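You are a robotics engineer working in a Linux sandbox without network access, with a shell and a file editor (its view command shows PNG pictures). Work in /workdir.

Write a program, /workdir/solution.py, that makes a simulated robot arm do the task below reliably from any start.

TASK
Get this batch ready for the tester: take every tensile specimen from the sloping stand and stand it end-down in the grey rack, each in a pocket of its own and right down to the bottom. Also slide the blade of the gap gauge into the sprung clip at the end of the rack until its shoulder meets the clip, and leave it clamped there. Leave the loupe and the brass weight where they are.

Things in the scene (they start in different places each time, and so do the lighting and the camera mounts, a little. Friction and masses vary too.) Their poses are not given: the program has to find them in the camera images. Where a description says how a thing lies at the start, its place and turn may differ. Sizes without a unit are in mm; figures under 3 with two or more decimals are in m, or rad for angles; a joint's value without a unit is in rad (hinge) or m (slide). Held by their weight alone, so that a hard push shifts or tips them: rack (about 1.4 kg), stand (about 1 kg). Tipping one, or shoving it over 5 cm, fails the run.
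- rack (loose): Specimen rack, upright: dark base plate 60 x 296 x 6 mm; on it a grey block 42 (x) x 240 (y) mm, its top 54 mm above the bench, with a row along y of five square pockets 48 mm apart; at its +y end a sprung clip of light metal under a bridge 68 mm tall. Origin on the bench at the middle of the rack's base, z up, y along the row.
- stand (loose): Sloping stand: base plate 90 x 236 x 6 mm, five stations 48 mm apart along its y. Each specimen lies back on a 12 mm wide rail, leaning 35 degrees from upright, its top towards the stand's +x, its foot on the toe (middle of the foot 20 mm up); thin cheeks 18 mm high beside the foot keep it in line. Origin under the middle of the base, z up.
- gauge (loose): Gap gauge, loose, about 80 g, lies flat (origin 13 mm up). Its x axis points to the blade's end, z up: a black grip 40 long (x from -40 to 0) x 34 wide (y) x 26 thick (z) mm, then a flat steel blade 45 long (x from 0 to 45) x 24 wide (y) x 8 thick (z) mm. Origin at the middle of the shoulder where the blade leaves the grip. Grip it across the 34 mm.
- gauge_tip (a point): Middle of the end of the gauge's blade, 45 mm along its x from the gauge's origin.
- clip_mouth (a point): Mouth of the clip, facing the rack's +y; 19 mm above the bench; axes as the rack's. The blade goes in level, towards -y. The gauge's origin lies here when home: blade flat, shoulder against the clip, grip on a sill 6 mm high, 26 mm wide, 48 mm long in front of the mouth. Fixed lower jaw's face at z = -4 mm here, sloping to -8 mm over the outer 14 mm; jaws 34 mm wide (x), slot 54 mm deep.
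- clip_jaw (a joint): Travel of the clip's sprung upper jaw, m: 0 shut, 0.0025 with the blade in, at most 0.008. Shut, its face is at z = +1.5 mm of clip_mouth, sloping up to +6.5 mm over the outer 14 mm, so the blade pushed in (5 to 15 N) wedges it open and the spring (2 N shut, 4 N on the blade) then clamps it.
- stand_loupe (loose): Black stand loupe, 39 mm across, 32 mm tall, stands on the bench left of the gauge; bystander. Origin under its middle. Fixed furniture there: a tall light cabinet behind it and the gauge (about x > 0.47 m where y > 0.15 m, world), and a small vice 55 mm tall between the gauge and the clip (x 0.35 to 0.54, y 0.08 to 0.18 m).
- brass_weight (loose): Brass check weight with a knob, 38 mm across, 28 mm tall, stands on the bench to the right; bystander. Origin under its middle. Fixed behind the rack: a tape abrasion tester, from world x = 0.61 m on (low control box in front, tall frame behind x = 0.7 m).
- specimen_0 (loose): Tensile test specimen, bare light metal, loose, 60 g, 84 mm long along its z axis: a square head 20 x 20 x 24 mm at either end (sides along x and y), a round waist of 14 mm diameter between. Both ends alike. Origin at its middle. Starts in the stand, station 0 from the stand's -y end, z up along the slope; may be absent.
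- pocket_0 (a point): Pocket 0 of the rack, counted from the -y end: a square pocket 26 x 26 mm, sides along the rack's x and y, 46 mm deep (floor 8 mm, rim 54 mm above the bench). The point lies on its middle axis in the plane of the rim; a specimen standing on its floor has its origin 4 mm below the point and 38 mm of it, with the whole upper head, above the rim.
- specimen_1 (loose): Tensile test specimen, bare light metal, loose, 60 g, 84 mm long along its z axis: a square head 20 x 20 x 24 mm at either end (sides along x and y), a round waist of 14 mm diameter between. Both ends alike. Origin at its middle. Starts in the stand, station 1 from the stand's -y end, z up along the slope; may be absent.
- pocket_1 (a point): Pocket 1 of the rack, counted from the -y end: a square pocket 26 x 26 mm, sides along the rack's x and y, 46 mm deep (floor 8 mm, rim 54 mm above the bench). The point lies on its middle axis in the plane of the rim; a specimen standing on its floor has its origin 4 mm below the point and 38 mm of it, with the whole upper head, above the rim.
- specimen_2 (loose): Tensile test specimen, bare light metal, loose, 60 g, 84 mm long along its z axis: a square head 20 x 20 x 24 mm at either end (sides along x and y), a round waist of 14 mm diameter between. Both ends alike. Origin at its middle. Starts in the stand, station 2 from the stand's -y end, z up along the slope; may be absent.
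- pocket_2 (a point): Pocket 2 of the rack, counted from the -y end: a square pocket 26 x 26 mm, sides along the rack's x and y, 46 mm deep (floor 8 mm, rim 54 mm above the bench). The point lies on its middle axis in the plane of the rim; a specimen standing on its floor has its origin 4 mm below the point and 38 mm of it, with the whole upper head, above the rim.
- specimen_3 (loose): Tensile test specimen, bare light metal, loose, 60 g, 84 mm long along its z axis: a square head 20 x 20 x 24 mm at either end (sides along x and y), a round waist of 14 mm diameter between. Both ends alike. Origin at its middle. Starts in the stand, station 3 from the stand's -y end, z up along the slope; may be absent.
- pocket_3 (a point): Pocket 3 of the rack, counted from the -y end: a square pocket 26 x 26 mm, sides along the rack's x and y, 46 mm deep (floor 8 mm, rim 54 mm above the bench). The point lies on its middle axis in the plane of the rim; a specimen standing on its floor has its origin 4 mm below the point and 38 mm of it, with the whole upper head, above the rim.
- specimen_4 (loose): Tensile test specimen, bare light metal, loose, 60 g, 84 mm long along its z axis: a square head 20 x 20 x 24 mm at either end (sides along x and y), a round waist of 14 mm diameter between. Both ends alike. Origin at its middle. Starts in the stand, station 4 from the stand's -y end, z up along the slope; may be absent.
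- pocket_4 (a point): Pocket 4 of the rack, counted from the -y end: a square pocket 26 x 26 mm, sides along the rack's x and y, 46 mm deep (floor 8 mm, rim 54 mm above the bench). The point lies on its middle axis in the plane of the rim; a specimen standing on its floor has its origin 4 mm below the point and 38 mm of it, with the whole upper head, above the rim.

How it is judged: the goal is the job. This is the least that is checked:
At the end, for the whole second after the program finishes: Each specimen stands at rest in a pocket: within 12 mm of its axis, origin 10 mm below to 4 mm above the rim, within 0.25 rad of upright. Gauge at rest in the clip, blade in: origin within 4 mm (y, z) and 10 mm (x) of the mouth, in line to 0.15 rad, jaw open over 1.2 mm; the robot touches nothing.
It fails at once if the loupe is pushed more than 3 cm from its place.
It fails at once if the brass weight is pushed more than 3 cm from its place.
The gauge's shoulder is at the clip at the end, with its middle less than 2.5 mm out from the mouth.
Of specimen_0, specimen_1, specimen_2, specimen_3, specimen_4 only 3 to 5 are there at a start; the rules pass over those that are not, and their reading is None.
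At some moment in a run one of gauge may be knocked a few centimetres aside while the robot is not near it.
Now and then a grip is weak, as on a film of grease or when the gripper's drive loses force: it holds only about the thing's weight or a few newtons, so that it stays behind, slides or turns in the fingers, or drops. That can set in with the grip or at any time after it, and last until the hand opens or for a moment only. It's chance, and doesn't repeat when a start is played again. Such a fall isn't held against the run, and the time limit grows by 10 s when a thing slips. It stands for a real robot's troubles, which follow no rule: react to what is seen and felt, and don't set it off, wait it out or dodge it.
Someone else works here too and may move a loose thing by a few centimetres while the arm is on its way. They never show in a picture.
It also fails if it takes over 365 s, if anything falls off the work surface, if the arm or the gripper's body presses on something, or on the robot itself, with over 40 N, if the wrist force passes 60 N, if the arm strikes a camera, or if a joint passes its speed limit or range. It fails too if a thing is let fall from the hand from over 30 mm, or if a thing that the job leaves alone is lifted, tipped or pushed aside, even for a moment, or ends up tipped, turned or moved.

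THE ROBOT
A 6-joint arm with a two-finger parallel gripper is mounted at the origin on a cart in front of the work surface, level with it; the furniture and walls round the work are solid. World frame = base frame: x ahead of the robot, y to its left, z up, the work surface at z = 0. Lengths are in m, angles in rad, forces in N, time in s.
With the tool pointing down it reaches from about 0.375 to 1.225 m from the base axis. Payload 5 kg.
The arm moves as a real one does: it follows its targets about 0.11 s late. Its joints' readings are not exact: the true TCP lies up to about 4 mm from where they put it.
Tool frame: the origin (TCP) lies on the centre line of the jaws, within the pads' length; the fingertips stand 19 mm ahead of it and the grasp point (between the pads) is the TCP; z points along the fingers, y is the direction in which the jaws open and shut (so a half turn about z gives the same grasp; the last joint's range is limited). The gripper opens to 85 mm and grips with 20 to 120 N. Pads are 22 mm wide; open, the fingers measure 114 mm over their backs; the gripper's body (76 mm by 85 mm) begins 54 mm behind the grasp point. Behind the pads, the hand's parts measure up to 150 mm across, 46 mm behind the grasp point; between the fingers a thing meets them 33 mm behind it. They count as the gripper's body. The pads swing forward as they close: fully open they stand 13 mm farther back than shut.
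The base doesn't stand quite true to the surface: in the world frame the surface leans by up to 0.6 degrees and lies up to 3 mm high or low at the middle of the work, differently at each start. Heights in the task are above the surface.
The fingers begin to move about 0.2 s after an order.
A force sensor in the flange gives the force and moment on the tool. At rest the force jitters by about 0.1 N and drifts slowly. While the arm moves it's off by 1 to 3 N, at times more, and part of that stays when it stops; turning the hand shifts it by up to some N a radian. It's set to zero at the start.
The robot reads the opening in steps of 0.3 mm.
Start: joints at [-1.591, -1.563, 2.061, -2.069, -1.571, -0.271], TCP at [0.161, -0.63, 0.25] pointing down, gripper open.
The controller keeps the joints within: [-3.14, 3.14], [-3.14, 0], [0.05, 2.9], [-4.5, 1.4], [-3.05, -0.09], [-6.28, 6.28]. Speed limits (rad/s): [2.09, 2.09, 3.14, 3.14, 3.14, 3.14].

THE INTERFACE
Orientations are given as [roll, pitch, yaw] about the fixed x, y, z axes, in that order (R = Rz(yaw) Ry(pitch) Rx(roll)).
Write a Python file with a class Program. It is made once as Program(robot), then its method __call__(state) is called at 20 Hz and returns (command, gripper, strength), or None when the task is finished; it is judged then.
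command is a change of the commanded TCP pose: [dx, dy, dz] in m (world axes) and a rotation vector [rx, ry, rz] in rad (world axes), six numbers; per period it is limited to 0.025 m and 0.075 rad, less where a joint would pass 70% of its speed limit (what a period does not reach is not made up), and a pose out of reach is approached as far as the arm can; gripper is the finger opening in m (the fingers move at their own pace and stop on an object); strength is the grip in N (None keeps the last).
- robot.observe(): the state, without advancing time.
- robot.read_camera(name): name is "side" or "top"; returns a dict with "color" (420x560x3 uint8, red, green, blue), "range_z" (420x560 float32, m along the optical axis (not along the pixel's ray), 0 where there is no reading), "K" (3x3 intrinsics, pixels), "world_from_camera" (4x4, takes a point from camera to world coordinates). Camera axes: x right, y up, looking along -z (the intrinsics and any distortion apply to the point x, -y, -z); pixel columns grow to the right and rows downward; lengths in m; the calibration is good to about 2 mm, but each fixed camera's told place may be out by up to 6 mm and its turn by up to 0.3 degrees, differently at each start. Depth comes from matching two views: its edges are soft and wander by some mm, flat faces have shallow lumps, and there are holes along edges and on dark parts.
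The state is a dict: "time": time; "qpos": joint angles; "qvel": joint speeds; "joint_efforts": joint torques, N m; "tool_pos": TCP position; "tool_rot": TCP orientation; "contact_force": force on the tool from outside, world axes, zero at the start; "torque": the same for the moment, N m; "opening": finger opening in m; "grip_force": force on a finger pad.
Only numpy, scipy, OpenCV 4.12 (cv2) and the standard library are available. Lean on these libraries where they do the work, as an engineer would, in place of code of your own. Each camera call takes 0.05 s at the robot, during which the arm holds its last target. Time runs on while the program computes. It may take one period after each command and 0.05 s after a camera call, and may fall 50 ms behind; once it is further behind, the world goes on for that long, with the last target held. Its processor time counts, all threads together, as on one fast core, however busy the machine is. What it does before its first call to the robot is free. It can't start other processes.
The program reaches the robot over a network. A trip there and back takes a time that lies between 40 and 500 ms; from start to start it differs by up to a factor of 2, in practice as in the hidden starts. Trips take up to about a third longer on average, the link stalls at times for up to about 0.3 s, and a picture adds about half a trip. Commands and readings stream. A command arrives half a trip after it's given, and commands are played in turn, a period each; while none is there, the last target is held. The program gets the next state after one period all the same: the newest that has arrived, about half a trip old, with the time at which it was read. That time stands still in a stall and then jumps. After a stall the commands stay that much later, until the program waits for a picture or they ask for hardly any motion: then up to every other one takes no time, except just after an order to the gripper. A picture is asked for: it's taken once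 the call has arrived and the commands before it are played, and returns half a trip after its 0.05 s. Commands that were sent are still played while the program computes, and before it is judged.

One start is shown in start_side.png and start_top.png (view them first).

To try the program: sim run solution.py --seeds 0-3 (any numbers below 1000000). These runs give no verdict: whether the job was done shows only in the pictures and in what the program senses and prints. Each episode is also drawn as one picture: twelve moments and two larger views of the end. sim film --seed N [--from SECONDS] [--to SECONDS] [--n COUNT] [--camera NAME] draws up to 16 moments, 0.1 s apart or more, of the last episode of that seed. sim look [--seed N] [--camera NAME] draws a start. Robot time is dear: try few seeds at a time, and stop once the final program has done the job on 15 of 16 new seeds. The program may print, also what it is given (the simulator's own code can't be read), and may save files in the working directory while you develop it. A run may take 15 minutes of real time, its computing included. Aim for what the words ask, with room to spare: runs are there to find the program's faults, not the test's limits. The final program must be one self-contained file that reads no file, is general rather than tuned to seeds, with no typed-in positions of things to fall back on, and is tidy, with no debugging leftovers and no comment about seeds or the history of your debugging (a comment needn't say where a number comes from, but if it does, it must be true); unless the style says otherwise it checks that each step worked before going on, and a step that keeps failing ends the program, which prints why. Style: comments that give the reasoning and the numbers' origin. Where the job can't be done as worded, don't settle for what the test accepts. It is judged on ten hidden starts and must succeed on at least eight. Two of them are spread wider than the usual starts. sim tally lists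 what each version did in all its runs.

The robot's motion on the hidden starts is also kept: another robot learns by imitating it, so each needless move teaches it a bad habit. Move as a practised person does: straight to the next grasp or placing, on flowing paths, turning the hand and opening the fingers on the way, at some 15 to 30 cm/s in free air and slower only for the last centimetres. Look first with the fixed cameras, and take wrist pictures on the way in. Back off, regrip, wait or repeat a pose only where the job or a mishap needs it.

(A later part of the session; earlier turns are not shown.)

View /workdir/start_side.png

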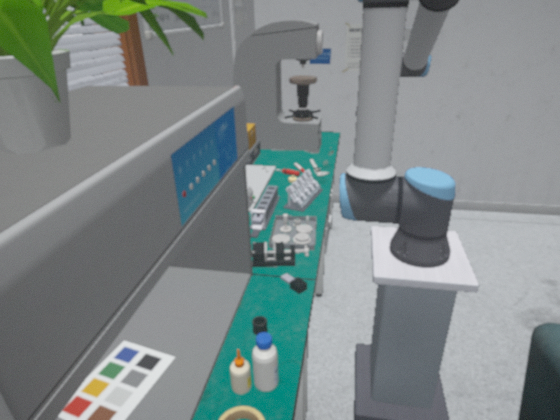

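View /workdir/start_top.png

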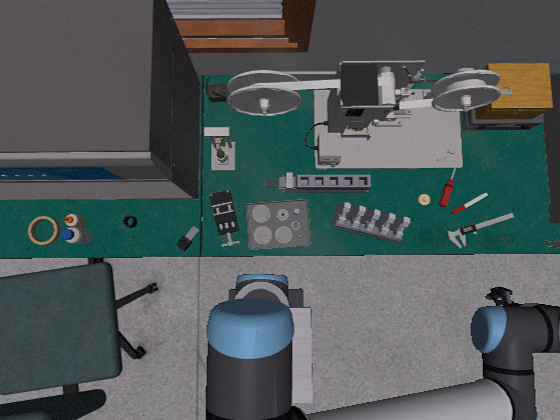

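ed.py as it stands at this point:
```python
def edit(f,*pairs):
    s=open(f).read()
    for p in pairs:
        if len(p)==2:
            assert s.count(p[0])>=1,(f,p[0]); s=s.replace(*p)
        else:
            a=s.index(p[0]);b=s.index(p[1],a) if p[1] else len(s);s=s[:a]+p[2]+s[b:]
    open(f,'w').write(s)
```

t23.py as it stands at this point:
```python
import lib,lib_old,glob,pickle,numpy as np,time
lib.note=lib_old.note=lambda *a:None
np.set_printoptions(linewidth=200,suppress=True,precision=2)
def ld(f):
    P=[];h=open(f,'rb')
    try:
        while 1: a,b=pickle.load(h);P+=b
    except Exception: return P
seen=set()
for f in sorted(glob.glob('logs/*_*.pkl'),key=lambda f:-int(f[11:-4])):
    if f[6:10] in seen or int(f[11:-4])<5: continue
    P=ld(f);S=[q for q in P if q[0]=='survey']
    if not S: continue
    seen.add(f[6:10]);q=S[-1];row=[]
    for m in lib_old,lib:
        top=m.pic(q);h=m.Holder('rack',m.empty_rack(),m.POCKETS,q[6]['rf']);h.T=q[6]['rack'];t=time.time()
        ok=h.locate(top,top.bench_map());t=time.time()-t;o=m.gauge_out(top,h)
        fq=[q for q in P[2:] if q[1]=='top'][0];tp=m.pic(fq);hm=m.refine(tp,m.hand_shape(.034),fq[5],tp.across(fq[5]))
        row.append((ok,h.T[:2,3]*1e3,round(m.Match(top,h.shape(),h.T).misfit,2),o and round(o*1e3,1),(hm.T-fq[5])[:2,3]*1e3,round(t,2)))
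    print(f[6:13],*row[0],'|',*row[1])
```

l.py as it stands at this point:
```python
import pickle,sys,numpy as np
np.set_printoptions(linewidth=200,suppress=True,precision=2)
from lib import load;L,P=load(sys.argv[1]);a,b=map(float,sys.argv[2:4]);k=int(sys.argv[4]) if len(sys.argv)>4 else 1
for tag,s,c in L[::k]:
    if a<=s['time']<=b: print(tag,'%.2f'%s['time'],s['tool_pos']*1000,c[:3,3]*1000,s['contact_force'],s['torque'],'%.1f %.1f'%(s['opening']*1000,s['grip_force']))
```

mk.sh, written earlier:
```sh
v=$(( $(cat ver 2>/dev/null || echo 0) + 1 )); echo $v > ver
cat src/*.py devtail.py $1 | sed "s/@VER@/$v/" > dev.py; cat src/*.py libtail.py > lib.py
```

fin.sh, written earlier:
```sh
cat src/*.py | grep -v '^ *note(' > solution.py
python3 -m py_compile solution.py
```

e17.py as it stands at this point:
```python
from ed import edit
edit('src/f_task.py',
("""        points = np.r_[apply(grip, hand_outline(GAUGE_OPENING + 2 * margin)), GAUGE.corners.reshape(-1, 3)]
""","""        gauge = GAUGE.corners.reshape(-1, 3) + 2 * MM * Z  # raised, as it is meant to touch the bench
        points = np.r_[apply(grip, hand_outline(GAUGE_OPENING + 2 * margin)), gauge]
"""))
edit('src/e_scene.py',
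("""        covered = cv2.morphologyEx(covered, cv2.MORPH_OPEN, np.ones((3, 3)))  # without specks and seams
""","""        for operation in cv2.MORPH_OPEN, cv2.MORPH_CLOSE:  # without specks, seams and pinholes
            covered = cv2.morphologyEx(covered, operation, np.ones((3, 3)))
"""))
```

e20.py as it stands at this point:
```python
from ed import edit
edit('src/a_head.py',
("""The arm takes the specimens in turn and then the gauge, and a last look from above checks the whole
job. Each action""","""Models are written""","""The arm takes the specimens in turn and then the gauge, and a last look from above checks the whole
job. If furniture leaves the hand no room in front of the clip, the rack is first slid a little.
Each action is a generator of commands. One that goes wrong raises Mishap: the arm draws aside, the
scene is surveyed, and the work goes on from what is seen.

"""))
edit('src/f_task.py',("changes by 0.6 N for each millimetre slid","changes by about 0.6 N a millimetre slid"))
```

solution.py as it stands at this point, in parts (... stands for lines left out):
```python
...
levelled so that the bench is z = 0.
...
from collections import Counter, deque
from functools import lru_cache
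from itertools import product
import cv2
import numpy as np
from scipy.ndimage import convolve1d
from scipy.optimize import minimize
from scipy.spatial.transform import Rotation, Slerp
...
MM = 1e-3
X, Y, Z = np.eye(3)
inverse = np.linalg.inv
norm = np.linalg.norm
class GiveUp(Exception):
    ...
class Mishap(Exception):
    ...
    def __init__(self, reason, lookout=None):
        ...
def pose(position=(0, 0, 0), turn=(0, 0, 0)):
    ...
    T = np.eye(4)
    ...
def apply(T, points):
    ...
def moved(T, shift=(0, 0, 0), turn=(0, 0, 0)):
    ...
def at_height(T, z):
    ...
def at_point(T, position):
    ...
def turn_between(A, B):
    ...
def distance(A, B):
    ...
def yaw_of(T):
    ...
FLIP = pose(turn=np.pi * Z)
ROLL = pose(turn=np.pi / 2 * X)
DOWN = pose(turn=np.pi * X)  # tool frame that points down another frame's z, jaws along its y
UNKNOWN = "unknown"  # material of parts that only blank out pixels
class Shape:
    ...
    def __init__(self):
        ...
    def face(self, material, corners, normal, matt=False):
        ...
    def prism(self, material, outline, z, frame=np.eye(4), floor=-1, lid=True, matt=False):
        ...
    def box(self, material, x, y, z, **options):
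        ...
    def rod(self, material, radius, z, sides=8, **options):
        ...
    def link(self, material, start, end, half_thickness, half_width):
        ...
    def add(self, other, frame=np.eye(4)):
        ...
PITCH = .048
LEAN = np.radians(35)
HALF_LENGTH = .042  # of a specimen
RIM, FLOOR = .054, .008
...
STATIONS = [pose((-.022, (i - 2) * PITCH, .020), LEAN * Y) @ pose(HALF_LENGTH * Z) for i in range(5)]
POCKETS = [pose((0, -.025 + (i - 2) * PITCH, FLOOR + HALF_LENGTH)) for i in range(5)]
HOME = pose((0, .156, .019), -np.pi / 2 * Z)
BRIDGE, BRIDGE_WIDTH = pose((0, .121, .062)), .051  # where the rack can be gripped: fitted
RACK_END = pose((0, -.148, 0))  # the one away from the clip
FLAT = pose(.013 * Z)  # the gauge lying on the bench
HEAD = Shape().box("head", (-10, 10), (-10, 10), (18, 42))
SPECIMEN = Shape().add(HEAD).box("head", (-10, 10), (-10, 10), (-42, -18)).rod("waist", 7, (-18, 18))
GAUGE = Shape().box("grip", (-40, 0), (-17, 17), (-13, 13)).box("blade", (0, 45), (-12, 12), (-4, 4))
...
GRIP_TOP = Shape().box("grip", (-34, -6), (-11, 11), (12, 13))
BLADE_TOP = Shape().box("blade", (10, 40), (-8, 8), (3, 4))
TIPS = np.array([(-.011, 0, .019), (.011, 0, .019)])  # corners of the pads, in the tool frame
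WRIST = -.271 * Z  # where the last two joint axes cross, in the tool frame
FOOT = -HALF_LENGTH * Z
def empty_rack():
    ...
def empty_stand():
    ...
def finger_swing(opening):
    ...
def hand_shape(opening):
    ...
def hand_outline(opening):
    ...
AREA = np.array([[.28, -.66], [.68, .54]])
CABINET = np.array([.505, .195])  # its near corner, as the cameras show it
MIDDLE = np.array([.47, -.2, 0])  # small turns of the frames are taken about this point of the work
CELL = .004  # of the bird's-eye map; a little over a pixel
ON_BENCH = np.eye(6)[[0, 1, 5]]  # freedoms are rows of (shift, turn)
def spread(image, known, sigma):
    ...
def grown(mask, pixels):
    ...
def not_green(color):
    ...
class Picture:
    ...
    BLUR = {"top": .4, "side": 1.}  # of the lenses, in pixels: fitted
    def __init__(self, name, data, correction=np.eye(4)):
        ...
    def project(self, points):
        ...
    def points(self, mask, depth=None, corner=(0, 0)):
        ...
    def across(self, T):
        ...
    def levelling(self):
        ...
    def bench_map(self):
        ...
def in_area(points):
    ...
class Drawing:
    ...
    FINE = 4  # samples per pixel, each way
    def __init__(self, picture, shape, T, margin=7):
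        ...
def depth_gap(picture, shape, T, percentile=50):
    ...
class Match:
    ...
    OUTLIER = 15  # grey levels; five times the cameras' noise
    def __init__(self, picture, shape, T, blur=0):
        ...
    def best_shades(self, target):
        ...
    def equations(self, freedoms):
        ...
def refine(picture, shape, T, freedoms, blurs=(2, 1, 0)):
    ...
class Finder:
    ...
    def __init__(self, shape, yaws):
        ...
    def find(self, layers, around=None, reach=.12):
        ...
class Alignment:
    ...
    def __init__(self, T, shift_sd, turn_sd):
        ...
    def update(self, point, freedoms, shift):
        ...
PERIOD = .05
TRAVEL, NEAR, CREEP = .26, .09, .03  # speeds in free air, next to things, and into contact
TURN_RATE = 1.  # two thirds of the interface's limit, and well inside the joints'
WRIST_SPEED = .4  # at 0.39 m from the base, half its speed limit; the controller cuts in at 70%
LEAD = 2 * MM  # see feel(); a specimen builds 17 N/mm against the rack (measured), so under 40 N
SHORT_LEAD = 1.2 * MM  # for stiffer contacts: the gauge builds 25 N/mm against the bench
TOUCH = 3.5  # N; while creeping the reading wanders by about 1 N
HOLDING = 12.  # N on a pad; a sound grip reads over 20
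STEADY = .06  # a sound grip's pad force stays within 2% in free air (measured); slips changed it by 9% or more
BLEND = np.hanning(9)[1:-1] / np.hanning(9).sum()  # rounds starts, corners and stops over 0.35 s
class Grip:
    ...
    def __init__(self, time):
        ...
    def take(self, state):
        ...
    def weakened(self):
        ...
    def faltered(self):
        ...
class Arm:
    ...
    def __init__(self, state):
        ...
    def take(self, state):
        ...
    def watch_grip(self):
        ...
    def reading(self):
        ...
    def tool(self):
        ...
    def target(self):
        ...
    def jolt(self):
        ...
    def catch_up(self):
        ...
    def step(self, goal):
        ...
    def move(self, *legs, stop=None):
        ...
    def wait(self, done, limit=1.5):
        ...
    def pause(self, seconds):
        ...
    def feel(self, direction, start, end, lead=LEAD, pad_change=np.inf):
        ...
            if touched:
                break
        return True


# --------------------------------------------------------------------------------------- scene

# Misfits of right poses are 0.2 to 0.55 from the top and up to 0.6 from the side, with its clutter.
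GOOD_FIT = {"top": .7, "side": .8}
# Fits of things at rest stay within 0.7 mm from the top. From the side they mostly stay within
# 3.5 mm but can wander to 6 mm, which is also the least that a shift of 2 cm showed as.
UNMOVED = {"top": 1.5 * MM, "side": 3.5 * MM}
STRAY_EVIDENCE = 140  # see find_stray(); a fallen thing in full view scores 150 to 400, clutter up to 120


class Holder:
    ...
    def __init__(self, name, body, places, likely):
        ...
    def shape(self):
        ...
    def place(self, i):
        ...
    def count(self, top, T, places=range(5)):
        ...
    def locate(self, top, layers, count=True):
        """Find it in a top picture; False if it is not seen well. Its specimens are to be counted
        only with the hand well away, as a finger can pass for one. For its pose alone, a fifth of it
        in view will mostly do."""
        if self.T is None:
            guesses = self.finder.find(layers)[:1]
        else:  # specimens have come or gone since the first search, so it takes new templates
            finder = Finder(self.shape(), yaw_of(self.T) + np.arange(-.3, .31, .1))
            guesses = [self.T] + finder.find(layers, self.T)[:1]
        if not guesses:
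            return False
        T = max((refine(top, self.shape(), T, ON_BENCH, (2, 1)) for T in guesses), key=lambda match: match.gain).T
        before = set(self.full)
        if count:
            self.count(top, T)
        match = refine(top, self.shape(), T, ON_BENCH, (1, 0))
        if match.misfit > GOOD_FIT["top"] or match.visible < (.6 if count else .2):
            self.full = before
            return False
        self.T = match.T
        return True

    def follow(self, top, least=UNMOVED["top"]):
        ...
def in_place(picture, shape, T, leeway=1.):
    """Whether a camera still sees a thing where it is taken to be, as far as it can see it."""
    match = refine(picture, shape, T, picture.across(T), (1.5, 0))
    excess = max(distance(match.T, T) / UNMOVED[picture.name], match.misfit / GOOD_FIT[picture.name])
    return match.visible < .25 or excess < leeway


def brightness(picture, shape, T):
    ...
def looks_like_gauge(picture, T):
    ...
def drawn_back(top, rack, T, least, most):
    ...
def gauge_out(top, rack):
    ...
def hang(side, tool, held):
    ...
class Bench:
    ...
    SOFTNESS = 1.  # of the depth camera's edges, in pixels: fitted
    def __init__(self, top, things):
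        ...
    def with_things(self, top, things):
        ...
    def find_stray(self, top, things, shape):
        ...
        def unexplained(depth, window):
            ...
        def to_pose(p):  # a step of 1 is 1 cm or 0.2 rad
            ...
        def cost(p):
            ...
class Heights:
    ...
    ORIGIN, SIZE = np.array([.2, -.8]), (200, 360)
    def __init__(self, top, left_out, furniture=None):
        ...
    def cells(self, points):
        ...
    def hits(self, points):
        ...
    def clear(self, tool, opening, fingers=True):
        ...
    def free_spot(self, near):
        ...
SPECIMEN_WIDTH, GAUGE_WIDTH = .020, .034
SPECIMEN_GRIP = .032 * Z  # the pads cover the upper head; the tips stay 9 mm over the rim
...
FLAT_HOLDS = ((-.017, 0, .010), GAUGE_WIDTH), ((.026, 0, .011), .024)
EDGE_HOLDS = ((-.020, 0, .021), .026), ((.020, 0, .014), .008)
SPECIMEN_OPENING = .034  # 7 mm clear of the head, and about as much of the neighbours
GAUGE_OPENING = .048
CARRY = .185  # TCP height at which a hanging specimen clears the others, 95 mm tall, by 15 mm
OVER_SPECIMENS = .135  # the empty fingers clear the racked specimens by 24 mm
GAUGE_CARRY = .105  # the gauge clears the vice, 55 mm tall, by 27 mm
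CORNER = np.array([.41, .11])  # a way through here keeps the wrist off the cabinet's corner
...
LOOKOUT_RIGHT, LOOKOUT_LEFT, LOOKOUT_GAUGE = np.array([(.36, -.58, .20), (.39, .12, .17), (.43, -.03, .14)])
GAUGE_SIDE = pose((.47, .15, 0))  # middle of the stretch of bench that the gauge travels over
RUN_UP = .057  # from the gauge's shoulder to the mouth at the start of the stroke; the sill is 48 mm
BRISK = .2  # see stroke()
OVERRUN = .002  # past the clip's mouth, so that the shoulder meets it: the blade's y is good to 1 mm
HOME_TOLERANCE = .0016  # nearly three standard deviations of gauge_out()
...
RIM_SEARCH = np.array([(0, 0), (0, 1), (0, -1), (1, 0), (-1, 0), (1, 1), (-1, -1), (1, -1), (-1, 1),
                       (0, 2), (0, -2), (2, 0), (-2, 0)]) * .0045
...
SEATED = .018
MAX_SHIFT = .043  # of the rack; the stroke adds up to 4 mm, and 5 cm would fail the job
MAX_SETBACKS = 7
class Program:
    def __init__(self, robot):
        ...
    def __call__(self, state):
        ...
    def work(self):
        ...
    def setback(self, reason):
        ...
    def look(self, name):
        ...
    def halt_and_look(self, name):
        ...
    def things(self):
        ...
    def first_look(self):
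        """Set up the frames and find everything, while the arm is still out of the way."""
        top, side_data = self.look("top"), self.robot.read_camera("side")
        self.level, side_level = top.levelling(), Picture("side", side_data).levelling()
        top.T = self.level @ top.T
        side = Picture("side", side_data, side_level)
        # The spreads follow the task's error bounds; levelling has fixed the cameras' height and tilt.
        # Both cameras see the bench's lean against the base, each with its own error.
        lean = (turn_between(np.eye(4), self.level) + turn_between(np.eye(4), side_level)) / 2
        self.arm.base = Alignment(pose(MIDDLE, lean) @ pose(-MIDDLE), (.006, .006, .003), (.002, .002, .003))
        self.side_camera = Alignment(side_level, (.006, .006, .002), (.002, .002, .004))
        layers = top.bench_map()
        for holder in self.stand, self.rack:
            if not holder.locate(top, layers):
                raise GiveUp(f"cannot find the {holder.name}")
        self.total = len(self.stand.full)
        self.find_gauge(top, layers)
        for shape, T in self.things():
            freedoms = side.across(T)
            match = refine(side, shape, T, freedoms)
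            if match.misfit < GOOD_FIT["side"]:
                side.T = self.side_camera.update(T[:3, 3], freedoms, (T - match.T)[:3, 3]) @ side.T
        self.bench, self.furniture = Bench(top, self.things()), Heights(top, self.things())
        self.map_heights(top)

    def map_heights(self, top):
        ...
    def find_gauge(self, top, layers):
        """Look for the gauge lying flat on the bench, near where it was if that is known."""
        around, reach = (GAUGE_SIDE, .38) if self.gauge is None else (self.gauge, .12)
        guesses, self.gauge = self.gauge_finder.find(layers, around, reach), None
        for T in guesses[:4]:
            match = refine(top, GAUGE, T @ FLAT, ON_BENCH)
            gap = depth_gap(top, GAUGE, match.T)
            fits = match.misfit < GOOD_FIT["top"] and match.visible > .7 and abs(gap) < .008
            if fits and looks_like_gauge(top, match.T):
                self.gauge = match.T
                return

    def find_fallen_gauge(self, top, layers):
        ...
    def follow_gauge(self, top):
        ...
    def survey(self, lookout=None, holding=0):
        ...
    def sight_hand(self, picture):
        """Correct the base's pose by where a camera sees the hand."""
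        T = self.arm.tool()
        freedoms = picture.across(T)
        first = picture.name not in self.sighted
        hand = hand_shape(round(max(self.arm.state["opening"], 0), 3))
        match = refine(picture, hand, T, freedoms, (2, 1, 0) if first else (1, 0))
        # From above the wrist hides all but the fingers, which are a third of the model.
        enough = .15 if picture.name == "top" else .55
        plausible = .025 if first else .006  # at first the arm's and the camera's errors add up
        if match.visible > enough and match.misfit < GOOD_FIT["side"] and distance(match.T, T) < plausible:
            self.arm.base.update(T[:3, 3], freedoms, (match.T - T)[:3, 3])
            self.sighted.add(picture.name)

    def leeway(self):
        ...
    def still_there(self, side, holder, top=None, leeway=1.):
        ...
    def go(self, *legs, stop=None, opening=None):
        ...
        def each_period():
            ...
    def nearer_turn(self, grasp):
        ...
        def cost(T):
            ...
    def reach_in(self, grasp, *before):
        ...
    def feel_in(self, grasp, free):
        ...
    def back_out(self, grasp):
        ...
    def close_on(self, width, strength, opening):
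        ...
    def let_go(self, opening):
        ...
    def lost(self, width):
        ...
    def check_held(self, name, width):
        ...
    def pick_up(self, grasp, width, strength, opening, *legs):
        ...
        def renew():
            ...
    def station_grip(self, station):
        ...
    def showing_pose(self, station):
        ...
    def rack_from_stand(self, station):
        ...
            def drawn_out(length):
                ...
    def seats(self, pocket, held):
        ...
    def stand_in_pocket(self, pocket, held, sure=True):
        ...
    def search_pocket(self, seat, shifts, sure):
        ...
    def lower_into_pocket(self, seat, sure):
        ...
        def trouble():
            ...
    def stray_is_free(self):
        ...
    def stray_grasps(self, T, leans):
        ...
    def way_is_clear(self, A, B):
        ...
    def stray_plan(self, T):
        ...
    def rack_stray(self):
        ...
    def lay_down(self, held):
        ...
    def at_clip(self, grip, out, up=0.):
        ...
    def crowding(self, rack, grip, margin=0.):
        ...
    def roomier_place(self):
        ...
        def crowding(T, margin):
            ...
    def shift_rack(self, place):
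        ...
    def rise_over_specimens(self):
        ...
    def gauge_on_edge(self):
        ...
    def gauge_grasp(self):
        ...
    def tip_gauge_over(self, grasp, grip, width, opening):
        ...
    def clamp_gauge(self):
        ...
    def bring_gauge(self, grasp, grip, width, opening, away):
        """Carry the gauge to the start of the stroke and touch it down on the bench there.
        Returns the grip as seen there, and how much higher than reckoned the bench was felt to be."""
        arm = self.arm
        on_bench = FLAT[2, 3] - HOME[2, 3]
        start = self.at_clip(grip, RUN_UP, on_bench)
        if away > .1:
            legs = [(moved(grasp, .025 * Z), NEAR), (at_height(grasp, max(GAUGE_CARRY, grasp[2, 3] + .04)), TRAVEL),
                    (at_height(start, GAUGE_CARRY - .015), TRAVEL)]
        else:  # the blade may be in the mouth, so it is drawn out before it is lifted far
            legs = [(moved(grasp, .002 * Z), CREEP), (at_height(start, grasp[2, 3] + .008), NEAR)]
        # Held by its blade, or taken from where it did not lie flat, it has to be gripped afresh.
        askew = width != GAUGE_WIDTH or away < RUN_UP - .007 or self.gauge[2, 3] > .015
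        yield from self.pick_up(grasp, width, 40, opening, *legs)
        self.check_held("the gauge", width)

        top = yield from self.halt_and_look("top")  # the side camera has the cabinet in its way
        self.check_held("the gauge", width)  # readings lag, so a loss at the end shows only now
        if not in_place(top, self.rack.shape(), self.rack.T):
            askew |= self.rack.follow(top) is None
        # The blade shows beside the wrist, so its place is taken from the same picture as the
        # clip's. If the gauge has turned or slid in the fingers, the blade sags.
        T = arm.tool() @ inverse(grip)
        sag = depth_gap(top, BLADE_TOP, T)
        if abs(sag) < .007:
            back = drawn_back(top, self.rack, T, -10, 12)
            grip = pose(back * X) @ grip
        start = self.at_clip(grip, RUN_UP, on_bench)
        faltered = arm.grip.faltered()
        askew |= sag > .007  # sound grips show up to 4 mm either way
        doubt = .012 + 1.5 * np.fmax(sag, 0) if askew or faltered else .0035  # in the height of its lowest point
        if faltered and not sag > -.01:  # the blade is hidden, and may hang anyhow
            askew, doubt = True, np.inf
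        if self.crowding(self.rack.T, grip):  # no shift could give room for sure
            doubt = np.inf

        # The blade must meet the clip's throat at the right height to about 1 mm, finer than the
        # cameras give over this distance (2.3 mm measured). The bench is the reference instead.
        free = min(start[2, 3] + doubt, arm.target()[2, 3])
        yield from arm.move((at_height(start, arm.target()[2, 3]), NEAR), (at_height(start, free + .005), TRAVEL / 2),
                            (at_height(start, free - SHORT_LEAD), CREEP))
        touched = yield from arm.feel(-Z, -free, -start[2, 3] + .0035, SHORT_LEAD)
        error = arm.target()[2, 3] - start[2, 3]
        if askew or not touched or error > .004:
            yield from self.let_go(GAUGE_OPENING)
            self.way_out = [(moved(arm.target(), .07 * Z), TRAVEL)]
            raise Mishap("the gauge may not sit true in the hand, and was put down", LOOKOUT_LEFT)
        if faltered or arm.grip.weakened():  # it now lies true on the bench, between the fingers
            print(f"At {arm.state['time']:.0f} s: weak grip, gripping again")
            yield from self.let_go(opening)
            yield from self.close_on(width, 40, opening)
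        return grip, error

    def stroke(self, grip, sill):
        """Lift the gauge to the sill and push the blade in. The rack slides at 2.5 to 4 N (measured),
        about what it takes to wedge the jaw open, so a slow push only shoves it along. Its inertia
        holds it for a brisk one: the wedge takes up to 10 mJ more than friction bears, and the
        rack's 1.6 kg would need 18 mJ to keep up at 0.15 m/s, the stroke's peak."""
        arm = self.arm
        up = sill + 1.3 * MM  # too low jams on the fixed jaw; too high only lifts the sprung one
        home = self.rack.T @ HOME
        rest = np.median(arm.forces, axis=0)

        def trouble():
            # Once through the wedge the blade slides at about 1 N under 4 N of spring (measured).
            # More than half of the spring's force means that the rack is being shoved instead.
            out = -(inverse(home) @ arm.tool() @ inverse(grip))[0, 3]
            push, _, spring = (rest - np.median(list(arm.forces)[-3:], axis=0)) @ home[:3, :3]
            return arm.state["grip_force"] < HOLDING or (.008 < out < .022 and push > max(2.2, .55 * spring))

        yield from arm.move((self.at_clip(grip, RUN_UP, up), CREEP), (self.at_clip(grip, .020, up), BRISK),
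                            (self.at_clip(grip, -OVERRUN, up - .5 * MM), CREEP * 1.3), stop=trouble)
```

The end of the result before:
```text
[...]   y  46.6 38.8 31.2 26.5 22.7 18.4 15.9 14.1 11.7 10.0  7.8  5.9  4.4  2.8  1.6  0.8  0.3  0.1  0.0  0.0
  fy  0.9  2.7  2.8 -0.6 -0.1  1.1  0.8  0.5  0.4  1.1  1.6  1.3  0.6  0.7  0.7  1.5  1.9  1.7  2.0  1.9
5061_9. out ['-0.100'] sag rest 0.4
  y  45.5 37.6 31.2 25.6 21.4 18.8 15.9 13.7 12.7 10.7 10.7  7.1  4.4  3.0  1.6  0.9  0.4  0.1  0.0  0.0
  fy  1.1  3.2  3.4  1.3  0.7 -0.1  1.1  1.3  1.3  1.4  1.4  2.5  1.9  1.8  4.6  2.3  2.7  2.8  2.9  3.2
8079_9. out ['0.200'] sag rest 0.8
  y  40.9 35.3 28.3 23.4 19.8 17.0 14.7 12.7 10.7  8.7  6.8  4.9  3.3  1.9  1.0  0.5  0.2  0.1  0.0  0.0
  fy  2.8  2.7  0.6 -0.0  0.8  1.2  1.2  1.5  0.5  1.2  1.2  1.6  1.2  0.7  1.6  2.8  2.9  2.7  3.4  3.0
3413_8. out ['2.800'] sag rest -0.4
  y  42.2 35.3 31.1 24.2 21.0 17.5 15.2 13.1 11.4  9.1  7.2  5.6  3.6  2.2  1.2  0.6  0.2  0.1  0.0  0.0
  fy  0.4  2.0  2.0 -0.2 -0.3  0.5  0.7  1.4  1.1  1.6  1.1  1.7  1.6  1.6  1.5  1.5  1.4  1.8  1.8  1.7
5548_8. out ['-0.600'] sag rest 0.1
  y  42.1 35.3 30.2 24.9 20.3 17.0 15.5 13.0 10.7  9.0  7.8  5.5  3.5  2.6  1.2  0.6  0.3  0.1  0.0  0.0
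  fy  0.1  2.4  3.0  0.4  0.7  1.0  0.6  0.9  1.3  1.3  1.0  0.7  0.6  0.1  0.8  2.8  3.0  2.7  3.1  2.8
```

```bash
cd /workdir && export OMP_NUM_THREADS=1 && cat > e22.py <<'E'
from ed import edit
edit('src/e_scene.py',
("""# Misfits of right poses are 0.2 to 0.55 from the top and up to 0.6 from the side, with its clutter.
GOOD_FIT = {"top": .7, "side": .8}
""","""GOOD_FIT = .8  # misfits of right poses are 0.2 to 0.65; that of a rack 6 mm off its pose is 1 or more
"""),
('GOOD_FIT["top"]','GOOD_FIT'),('GOOD_FIT[picture.name]','GOOD_FIT'),
("""        if self.T is None:
            guesses = self.finder.find(layers)[:1]
""","        before = set(self.full)",
"""        if self.T is None:
            fits = [refine(top, self.shape(), T, ON_BENCH) for T in self.finder.find(layers)[:1]]
        else:  # specimens have come or gone since the first search, so it takes new templates
            finder = Finder(self.shape(), yaw_of(self.T) + np.arange(-.3, .31, .1))
            fits = [refine(top, self.shape(), T, ON_BENCH) for T in [self.T] + finder.find(layers, self.T)[:1]]
            fits.append(refine(top, self.shape(), self.T, ON_BENCH, (1, 0)))  # in a blur, the tester can draw it off
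        if not fits:
            return False
        T = max(fits, key=lambda match: match.gain).T
"""))
edit('src/f_task.py',
('GOOD_FIT["top"]','GOOD_FIT'),('GOOD_FIT["side"]','GOOD_FIT'),
("""        Returns the grip as seen there, and how much higher than reckoned the bench was felt to be.\"\"\"""",
"""        Returns the grip, whether it was seen there, and how much higher than reckoned the bench was.\"\"\""""),
("""        if abs(sag) < .007:
""","""        if seen := abs(sag) < .007:
"""),
("""        # The blade shows beside the wrist, so its place is taken from the same picture as the
        # clip's.""","""        # Where the blade shows beside the wrist, its place is taken from the same picture as the
        # clip's."""),
("        return grip, error\n","        return grip, seen, error\n"),
("def stroke(self, grip, sill):","def stroke(self, grip, seen, sill):"),
("""        rest = np.median(arm.forces, axis=0)

        def trouble():
            # Once through""",None,
"""        rest, sliding = np.median(arm.forces, axis=0), []

        def sense():
            out = -(inverse(home) @ arm.tool() @ inverse(grip))[0, 3]
            push, _, spring = (rest - np.median(list(arm.forces)[-3:], axis=0)) @ home[:3, :3]
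            if .002 < out < .014:
                sliding.append(push)
            return out, push, spring

        def trouble():
            # Once through the wedge the blade slides at about 1 N under 4 N of spring (measured).
            # More than half of the spring's force means that the rack is being shoved instead.
            out, push, spring = sense()
            return arm.state["grip_force"] < HOLDING or (.008 < out < .022 and push > max(2.2, .55 * spring))

        pushed = yield from arm.move((self.at_clip(grip, RUN_UP, up), CREEP), (self.at_clip(grip, .020, up), BRISK),
                                     (self.at_clip(grip, -OVERRUN, up - .5 * MM), CREEP * 1.3), stop=trouble)
        # A blade that was hidden can lie 9 mm farther back than reckoned (measured), so the push goes
        # on until the shoulder is felt. That adds 1 to 2.5 N to the sliding force (measured).
        for overrun in OVERRUN + np.arange(3 if pushed and not seen else 0) * .003:
            yield from arm.wait(lambda: sense()[0] < .4 * MM - overrun)
            yield from arm.pause(2 * PERIOD)
            note("shoulder", overrun, sense()[1], np.median(sliding), len(sliding))
            if not sliding or sense()[1] > np.median(sliding) + .7:
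                break
            yield from arm.move((self.at_clip(grip, -overrun - .003, up - .5 * MM), CREEP))
"""))
E
python3 e22.py; sh mk.sh; sh fin.sh; awk 'length>120' solution.py; grep -n GOOD_FIT solution.py; python3 t23.py | cut -d'|' -f2; sim run dev.py --seeds 402,404 2>&1 | cut -c1-220
```

```text
652:GOOD_FIT = .8  # misfits of right poses are 0.2 to 0.65; that of a rack 6 mm off its pose is 1 or more
704:        if match.misfit > GOOD_FIT or match.visible < (.6 if count else .2):
724:    excess = max(distance(match.T, T) / UNMOVED[picture.name], match.misfit / GOOD_FIT)
1023:            if match.misfit < GOOD_FIT:
1039:            fits = match.misfit < GOOD_FIT and match.visible > .7 and abs(gap) < .008
1099:        if match.visible > enough and match.misfit < GOOD_FIT and distance(match.T, T) < plausible:
 True [ 542.29 -266.29] 0.37 -0.1 [-2.93 -5.44] 0.12
 True [ 569.35 -335.53] 0.61 1.5 [-2.46 -0.04] 0.12
 True [ 545.66 -349.22] 0.32 0.6 [ 0.22 -0.07] 0.13
 True [ 545.01 -149.5 ] 0.36 -0.1 [-0.51  4.72] 0.13
 True [ 538.81 -368.73] 0.28 0.6 [-1.1  -5.47] 0.14
 True [ 554.59 -141.46] 0.47 0.0 [4.32 2.54] 0.12
 True [ 547.53 -189.  ] 0.43 0.0 [-0.25 -7.56] 0.14
 True [ 560.17 -314.69] 0.33 -0.2 [-1.24 -8.82] 0.14
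 True [ 556.48 -158.84] 0.33 0.3 [3.95 1.96] 0.12
 True [ 575.01 -222.36] 0.41 -0.5 [-6.5  -8.97] 0.15
 True [ 556.09 -242.92] 0.26 -0.4 [-5.99 -1.86] 0.12
 True [ 570.47 -203.98] 0.39 -0.2 [1.58 1.45] 0.14
 True [ 549.   -182.48] 0.37 0.2 [-1.9   0.37] 0.12
 True [ 554.08 -164.57] 0.32 -0.1 [ 3.1  -3.49] 0.1
 True [ 560.54 -222.11] 0.42 -0.7 [0.12 1.54] 0.12
 True [ 544.78 -260.86] 0.33 0.2 [ 9.18 -1.59] 0.13
 True [ 551.48 -231.17] 0.4 1.4 [-6.96 -7.02] 0.13
 True [ 560.56 -276.5 ] 0.38 -0.6 [-0.68 -1.82] 0.13
 True [ 548.84 -245.74] 0.41 -0.4 [ 4.97 -2.48] 0.12
seed 402: ran (62.48 s, 1.64 s of it while the program computed)
  peaks (forces smoothed over 0.04 s; joint_speed as a share of its limit): {'wrist_N': 23.23, 'joint_speed': 0.31}; upsets: ['rack was moved 20 mm at 2.8 s']
  printed:
    /workdir/logs/r1738_30.pkl
    0.2 locate stand [ 425.76 -321.01] -0.033 0.206 1.000 {0, 1, 2, 3, 4}
    0.2 locate rack [ 530.33 -306.22] -0.035 0.156 1.000 set()
    0.2 gauge [420.49 345.28] 0.329 0.212 1.000 2.118
    4.0 locate rack [ 534.71 -286.36] -0.033 0.188 0.916 set()
    43.6 gauge grasp 0.000 0.034 0 0.014
    43.6 gauge grasp 0.000 0.034 0 0.014
    53.4 touch True 1.451 False
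    55.1 shoulder 0.002 0.703 0.850 6
    55.9 shoulder 0.005 0.925 0.850 6
    57.9 shoulder 0.008 2.893 0.850 6
    60.6 locate rack [ 534.53 -289.28] -0.033 0.350 1.000 {0, 1, 2, 3, 4}
    60.6 locate stand [ 426.16 -321.  ] -0.037 0.175 1.000 set()
    60.6 gauge out 0.000 3.099
    Done: 5 specimens in the rack, the gauge in the clip.
seed 404: ran (71.4 s, 1.82 s of it while the program computed)
  peaks (forces smoothed over 0.04 s; joint_speed as a share of its limit): {'wrist_N': 19.85, 'joint_speed': 0.31}; upsets: ['rack was moved 27 mm at 7.5 s', 'gauge knocked at 39.5 s']
  printed:
    /workdir/logs/r1797_30.pkl
    0.3 locate stand [ 403.31 -406.2 ] -0.018 0.312 1.000 {0, 1, 2, 3, 4}
    0.3 locate rack [ 550.23 -315.73] 0.044 0.279 1.000 set()
    0.3 gauge [379.36 363.23] 0.195 0.267 1.000 2.912
    8.3 locate rack [ 569.27 -335.22] 0.042 0.405 0.682 set()
    51.5 gauge [413.75 360.69] 0.156 0.253 1.000 0.377
    51.8 gauge grasp 0.000 0.034 0 0.014
    51.8 gauge grasp 0.000 0.034 0 0.014
    62.8 touch True 0.567 False
    64.6 shoulder 0.002 1.023 1.208 6
    66.6 shoulder 0.005 2.293 1.208 6
    69.5 locate rack [ 569.47 -337.32] 0.045 0.632 1.000 {0, 1, 2, 3, 4}
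    69.5 locate stand [ 405.19 -406.14] -0.021 0.251 1.000 set()
    69.5 gauge out -1.300 1.961
    Done: 5 specimens in the rack, the gauge in the clip.
seed 402 drawn, picture: /workdir/pics/film_94_402.png
seed 404 drawn, picture: /workdir/pics/film_94_404.png
2 run
```

```bash
cd /workdir && export OMP_NUM_THREADS=1 && for f in logs/*.txt; do s=$(grep " sag " $f | head -1); [ -n "$s" ] && echo $f $s $(grep -E "^[0-9.]+ gauge \[" $f | awk -v t=${s%% *} '$1<t' | tail -1 | cut -c1-50); done | sort -t_ -k1,1 -u; python3 l.py 1738_30 54.6 58 2; awk '$1>43' logs/r1738_30.txt | head -12
```

```text
logs/r0436_13.txt 83.1 sag -1.196 0.500 78.7 gauge [561.04 -3.92] -1.520 0.270 1.000 0.91
logs/r0961_22.txt 62.4 sag 0.983 6.100 49.1 gauge [464.33 429.58] 0.584 0.310 1.000 1.495
logs/r2580_18.txt 60.0 sag 3.747 1.700 44.4 gauge [459.73 206.2 ] -0.322 0.268 1.000 1.55
logs/r3105_25.txt 66.8 sag -0.480 2.700 57.1 gauge [421. 308.99] 0.087 0.248 1.000 1.199
logs/r3413_8.txt 40.6 sag 1.169 [-1.36 -5.83] 0.522 0.390 33.1 gauge [336.54 258.17] -1.103 0.324 1.000 4.40
logs/r3597_18.txt 47.3 sag 2.308 7.000 17.9 gauge [440.21 280.35] 0.719 0.218 1.000 2.068
logs/r4195_5.txt 43.7 sag 9.062 15.8 gauge [391.54 256.25] -0.504 0.190 1.000 0.96
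logs/r4791_7.txt 49.2 sag 2.617 [-1.4 2.86] 0.385 0.226 31.5 gauge [400.98 256.36] 0.063 0.163 1.000 1.345
logs/r5061_9.txt 46.7 sag 3.949 0.200 38.1 gauge [434.64 378.45] -0.376 0.266 1.000 -0.5
logs/r5548_8.txt 78.2 sag -1.374 [-0.77 -0.66] 0.549 0.272 71.5 gauge [550.34 -9.19] -1.159 0.269 1.000 0.87
logs/r6934_5.txt 47.1 sag 0.986 0.2 gauge [405.7 374.36] -0.109 0.211 1.000 3.083
logs/r7717_5.txt 50.6 sag 2.063 42.2 gauge [365.86 370.96] 0.416 0.318 1.000 2.060
logs/r8079_5.txt 49.9 sag 1.678 41.7 gauge [394.49 352.62] 0.474 0.252 1.000 1.303
logs/r9228_15.txt 66.6 sag -0.998 5.300 56.5 gauge [430.53 254.46] 0.758 0.226 1.000 2.199
logs/r9745_9.txt 34.0 sag -1.580 1.200 26.6 gauge [398.46 235.25] -0.371 0.237 1.000 -0.3
touch 54.62 [ 545.  -105.6   33.3] [ 545.2 -114.    33.5] [-0.5  2.3 -5.3] [ 0.5 -0.   0. ] 33.2 40.2
touch 54.72 [ 544.9 -109.1   33.2] [ 545.2 -114.    33.5] [ 0.   1.6 -5.5] [ 0.4 -0.   0. ] 33.2 40.2
touch 54.83 [ 544.9 -112.1   33.2] [ 545.2 -114.    33.5] [-0.7  1.7 -5.4] [ 0.4 -0.   0. ] 33.2 40.2
touch 54.92 [ 544.8 -113.3   33.2] [ 545.2 -114.    33.5] [-0.2  1.9 -4.5] [0.4 0.  0. ] 33.2 40.2
touch 55.01 [ 544.8 -113.6   33.2] [ 545.2 -114.    33.5] [-0.3  1.9 -4.8] [ 0.4 -0.   0. ] 33.2 40.2
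touch 55.12 [ 544.8 -113.7   33.2] [ 545.2 -114.    33.5] [-0.1  1.7 -5. ] [0.4 0.  0. ] 33.2 40.2
touch 55.22 [ 544.8 -113.7   33.2] [ 545.2 -114.8   33.5] [-0.2  1.8 -4.8] [ 0.4 -0.  -0. ] 33.2 40.2
touch 55.32 [ 544.8 -113.7   33.2] [ 545.1 -116.1   33.5] [-0.2  1.7 -4.8] [ 0.4  0.  -0. ] 33.2 40.2
touch 55.42 [ 544.8 -113.7   33.2] [ 545.1 -116.9   33.5] [-0.   1.6 -4.8] [ 0.4 -0.   0. ] 33.2 40.2
touch 55.52 [ 544.8 -114.    33.2] [ 545.1 -117.    33.5] [ 0.1  1.8 -4.8] [ 0.4  0.  -0. ] 33.2 40.2
touch 55.62 [ 544.8 -115.    33.2] [ 545.1 -117.    33.5] [-0.1  1.6 -5.3] [ 0.4 -0.  -0. ] 33.2 40.2
touch 55.73 [ 544.8 -116.1   33.2] [ 545.1 -117.    33.5] [ 0.2  1.5 -5.2] [ 0.4 -0.  -0. ] 33.2 40.2
touch 55.83 [ 544.8 -116.6   33.2] [ 545.1 -117.    33.5] [-0.3  2.2 -5.2] [ 0.4 -0.   0. ] 33.2 40.2
touch 55.92 [ 544.7 -116.6   33.2] [ 545.1 -117.    33.5] [-0.6  2.1 -5.7] [ 0.4 -0.   0. ] 33.2 40.2
touch 56.02 [ 544.7 -116.7   33.2] [ 545.1 -117.8   33.5] [-0.2  2.1 -4.8] [ 0.4 -0.   0. ] 33.2 40.2
touch 56.12 [ 544.7 -116.6   33.2] [ 545.  -119.1   33.5] [-0.4  2.2 -5. ] [ 0.4 -0.   0. ] 33.2 40.2
touch 56.21 [ 544.7 -116.7   33.2] [ 545.  -119.9   33.5] [-0.3  2.4 -4.9] [ 0.4 -0.   0. ] 33.2 40.2
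touch 56.32 [ 544.7 -116.9   33.2] [ 545.  -119.9   33.5] [-0.2  2.3 -4.8] [ 0.4 -0.   0. ] 33.2 40.2
touch 56.42 [ 544.7 -117.7   33.1] [ 545.  -119.9   33.5] [-0.5  4.9 -4.2] [ 1.  0. -0.] 33.2 40.3
touch 56.52 [ 544.6 -118.9   33.2] [ 545.  -119.9   33.5] [-0.5  3.9 -4.3] [ 0.9  0.  -0. ] 33.2 40.3
touch 56.62 [ 544.6 -119.4   33.2] [ 545.  -119.9   33.5] [ 0.2  4.1 -4.2] [ 0.9  0.  -0. ] 33.2 40.3
touch 56.72 [ 544.6 -119.5   33.2] [ 545.  -119.9   33.5] [ 0.3  3.8 -4. ] [ 1.  0. -0.] 33.2 40.3
touch 56.82 [ 544.6 -119.5   33.2] [ 545.  -119.9   33.5] [-0.1  4.  -4.4] [ 1. -0. -0.] 33.2 40.3
touch 56.92 [ 544.6 -119.5   33.2] [ 545.  -119.9   33.5] [ 0.1  4.1 -4.3] [ 1.  0. -0.] 33.2 40.3
touch 57.02 [ 544.6 -119.5   33.2] [ 545.  -119.9   33.5] [ 0.2  4.1 -4.1] [ 1.  0. -0.] 33.2 40.3
touch 57.10 [ 544.6 -119.5   33.2] [ 545.  -119.9   33.5] [-0.2  4.2 -4.1] [ 1.  0. -0.] 33.2 40.3
touch 57.20 [ 544.6 -119.5   33.2] [ 545.  -119.9   33.5] [-0.5  4.3 -4.3] [ 0.9  0.  -0. ] 33.2 40.3
touch 57.30 [ 544.6 -119.5   33.2] [ 545.  -119.9   33.5] [-0.2  4.  -4. ] [ 0.9  0.  -0. ] 33.2 40.3
touch 57.42 [ 544.6 -119.5   33.2] [ 545.  -119.9   33.5] [ 0.   4.4 -4.4] [ 0.9  0.  -0. ] 33.2 40.3
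touch 57.52 [ 544.6 -119.5   33.2] [ 545.  -119.9   33.5] [ 0.2  4.1 -4.5] [ 0.9  0.  -0. ] 33.2 40.3
touch 57.60 [ 544.6 -119.5   33.2] [ 545.  -119.9   33.5] [ 0.5  3.9 -4.2] [ 0.9  0.  -0. ] 33.2 40.3
touch 57.71 [ 544.6 -119.5   33.2] [ 545.  -119.9   33.5] [-0.4  3.6 -4.3] [ 0.9  0.  -0. ] 33.2 40.3
touch 57.82 [ 544.6 -119.5   33.2] [ 545.  -119.9   33.5] [ 0.1  3.7 -4.5] [ 0.9  0.  -0. ] 33.2 40.3
touch 57.90 [ 544.6 -119.5   33.2] [ 545.  -119.9   33.5] [-0.2  4.  -4.3] [ 0.9  0.  -0. ] 33.2 40.3
43.6    in_place [-0.01 -0.13 -0.03] 0.215 1.000
43.6 gauge grasp 0.000 0.034 0 0.014
43.6 TAG gauge
43.6 gauge grasp 0.000 0.034 0 0.014
47.0 hand side [ 2.05  1.31 -1.29] 0.387 0.734
47.0    in_place [ 0.13 -0.19  0.25] 0.217 0.868
47.9 TAG gcarry
48.4 gripped 33.184 40.466
51.2 TAG ingauge False
51.7    in_place [-0.14 -0.3   0.03] 0.276 0.963
53.4 TAG touch
53.4 touch True 1.451 False
```

```bash
cd /workdir && export OMP_NUM_THREADS=1 && cat > t25.py <<'E'
from lib import *
import lib,glob,pickle
lib.note=lambda *a:None
def ld(f):
    P=[];h=open(f,'rb')
    try:
        while 1: a,b=pickle.load(h);P+=b
    except Exception: return P
seen=set();R=[]
for f in sorted(glob.glob('logs/*_*.pkl'),key=lambda f:-int(f[11:-4])):
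    if f[6:10] in seen or int(f[11:-4])<3: continue
    P=ld(f)
    if len(P)<5: continue
    seen.add(f[6:10])
    top=Picture('top',P[0][2]);Lv=top.levelling();side=Picture('side',P[1][2]);Ls=side.levelling()
    if len(seen)==1: print(top.T,top.K,P[0][2].keys(),side.T)
    dz=apply(Lv,MIDDLE)[2];dzs=apply(Ls,MIDDLE)[2];top.T=Lv@top.T
    r=[r for r in P[2:] if r[1]=='top'][0][6]
    out=[]
    for sh,T in ((Holder('r',empty_rack(),POCKETS,[]).shape(),r['rack']),(Holder('s',empty_stand(),STATIONS,r['sf']).shape(),r['stand']),(GAUGE,r['gauge'])):
        m=refine(top,sh,T,np.eye(6)[[0,1,2,5]],(1,0,0,0));out+= [(m.T-T)[2,3]*1e3, depth_gap(top,sh,T)*1e3]
    # bench residual along y
    pts=top.points(~grown((not_green(top.color)>0)|(top.depth==0),2));pts=pts[(abs(pts[:,2])<.03)&(pts[:,0]<.68)]
    prof=[np.median(pts[(pts[:,1]>a)&(pts[:,1]<a+.2),2])*1e3 for a in np.arange(-.8,.7,.2)]
    R.append([dz*1e3,dzs*1e3,*turn_between(np.eye(4),Lv)[:2]*1e3,*out,*prof]);print(f[6:13],np.round(R[-1],1))
print(np.round(np.nanmean(R,0),1));print(np.round(np.nanstd(R,0),1))
E
python3 t25.py 2>&1 | grep -v -i warn
```

```text
[[ 0.  -1.   0.1  0.3]
 [-1.  -0.  -0.  -0. ]
 [ 0.  -0.1 -1.   1.4]
 [ 0.   0.   0.   1. ]] [[409.9   0.  276.1]
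 [  0.  409.9 212.4]
 [  0.    0.    1. ]] dict_keys(['color', 'range_z', 'K', 'world_from_camera']) [[-1.  -0.1  0.1  0.3]
 [-0.2  0.5 -0.9  1.2]
 [ 0.  -0.9 -0.5  0.7]
 [ 0.   0.   0.   1. ]]
1738_30 [  2.7  -4.3   4.3   6.4   3.2   0.4  -1.    0.3 -27.5   2.1   0.6   0.    0.1  -0.7   0.1   0.7  -0.6  -0.3]
1797_30 [  0.   -1.3  -2.8   3.9  -4.9   1.5 -11.1   1.4 -62.3   2.9   0.6  -0.    0.2  -0.1  -0.3  -0.    0.2   0.1]
1757_28 [ -0.   -0.3  -2.8  -9.5   1.9   0.6  -3.5   1.2 -36.7   0.7  -0.1   0.2  -0.1   0.1  -0.3   0.    0.3   0. ]
0740_26 [  6.8 -14.6  -7.3  -3.1   8.9   0.1   5.8   0.3 -33.4   0.7   0.3   0.    0.5  -0.1  -0.   -0.1  -0.1   0.4]
0961_26 [-1.9 -4.7  1.5  2.1 -0.4  0.9 -0.6  1.1 10.6  2.   0.1  0.2 -0.3  0.2  0.1  0.1 -0.1  0.6]
4498_25 [  2.4  -3.9   0.3   4.5   5.6   1.    0.7   1.8 -13.5   3.    0.1  -0.    0.2  -0.1   0.2  -0.4   0.2   0.1]
3105_25 [  4.4  -2.9 -11.9   2.9  -0.7   1.4  -3.5   0.  -20.6   0.5  -0.1   0.    0.1  -0.5   0.5  -0.1  -0.2   0. ]
2580_18 [ -3.5   1.9  -1.6   7.3  -0.3   1.4  -5.5   1.9 -25.8   0.8  -0.1  -0.   -0.1   0.3   0.1   0.1  -0.1  -0.7]
3597_18 [ 4.7 -2.7 -5.9  6.   1.2  0.3 -1.5  1.4 58.5  2.2  0.1 -0.1 -0.1 -0.1 -0.1  0.2  0.2 -0.5]
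9228_15 [  4.8   1.8  -6.9   8.    1.9   1.1  -2.4   0.8 -30.3   0.9  -0.3   0.1  -0.2   0.   -0.    0.2  -0.2   0.1]
0436_13 [ -2.6  -3.8   8.2  -3.8   3.7   0.6   0.7   1.  -14.1   0.9  -0.4   0.1   0.2  -0.4   0.4  -0.3   0.1   0.6]
9745_9. [  3.5  -5.2  -8.8  -1.6   2.7   0.3  -0.7   1.1 -18.4   3.    0.3  -0.   -0.2  -0.1  -0.1   0.1   0.1  -0.1]
5061_9. [  3.8   2.4  -5.1   5.3   0.6   0.8  -5.7   1.1 -65.9   1.1   0.3   0.1   0.   -0.3   0.2  -0.4   0.3  -0.1]
8079_9. [ -0.5  -4.1   2.1   8.8   0.7   0.6  -4.1   1.1 -28.3   0.2  -0.4  -0.    0.2  -0.1  -0.2   0.1   0.    0.9]
3413_8. [  5.6   7.9  -9.8  -0.1   4.3   0.8  -0.3   0.5 -12.8   0.   -0.   -0.3   0.4   0.2  -0.3   0.    0.5   0.3]
5548_8. [ -1.4   0.2   4.8   4.5   1.6   0.9  -2.6   1.6 -37.5   0.1  -0.4   0.1  -0.4   0.3   0.1   0.3  -0.2   0. ]
4791_7. [  0.   -1.2  -4.6   1.7   2.    1.   -0.4   0.8 -22.8   2.    0.   -0.1   0.3   0.1  -0.2  -0.    0.1  -0.2]
7717_5. [ 6.3 -0.   4.   0.5  3.1  0.4 -2.8  0.9 -3.4  0.3 -0.1  0.3 -0.  -0.4 -0.1  0.1  0.3  0.5]
4195_5. [  2.2   3.8  -8.4  -7.6   1.2  -0.   -2.4   0.9 -62.1   0.8   0.1   0.2  -0.3  -0.2   0.    0.2   0.3   0.3]
6934_5. [ -1.4   9.3   4.7  -6.8   1.8   1.1  -2.1   0.5 -26.4   3.1   0.1   0.1   0.3  -0.    0.1  -0.4   0.2   0.4]
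5816_3. [ -2.5  -1.3   2.1  -2.8   2.9   0.5  -3.3   0.6 -30.3   1.   -0.3  -0.   -0.    0.2  -0.    0.2  -0.4   0.1]
8563_3. [ -1.8  -2.9   1.4  -6.5   1.8   0.8  -4.5   1.2 -17.3   1.1  -0.2  -0.   -0.2   0.2  -0.2  -0.3   0.    0.1]
9831_3. [  2.4   1.7  -6.2   5.    3.    1.3  -3.9   1.6 -22.5   0.4  -0.3   0.1   0.1   0.1  -0.2  -0.1   0.3   0.1]
9305_3. [  0.6   7.9  -9.1   3.4   2.2   1.2  -0.6   1.7 -36.8   1.5  -0.1   0.1   0.   -0.2  -0.1   0.1   0.2  -0. ]
[  1.4  -0.7  -2.4   1.2   2.    0.8  -2.3   1.  -24.2   1.3  -0.    0.    0.   -0.1  -0.    0.    0.1   0.1]
[ 3.   4.9  5.5  5.2  2.5  0.4  3.   0.5 24.4  1.   0.3  0.1  0.2  0.2  0.2  0.2  0.2  0.4]
```

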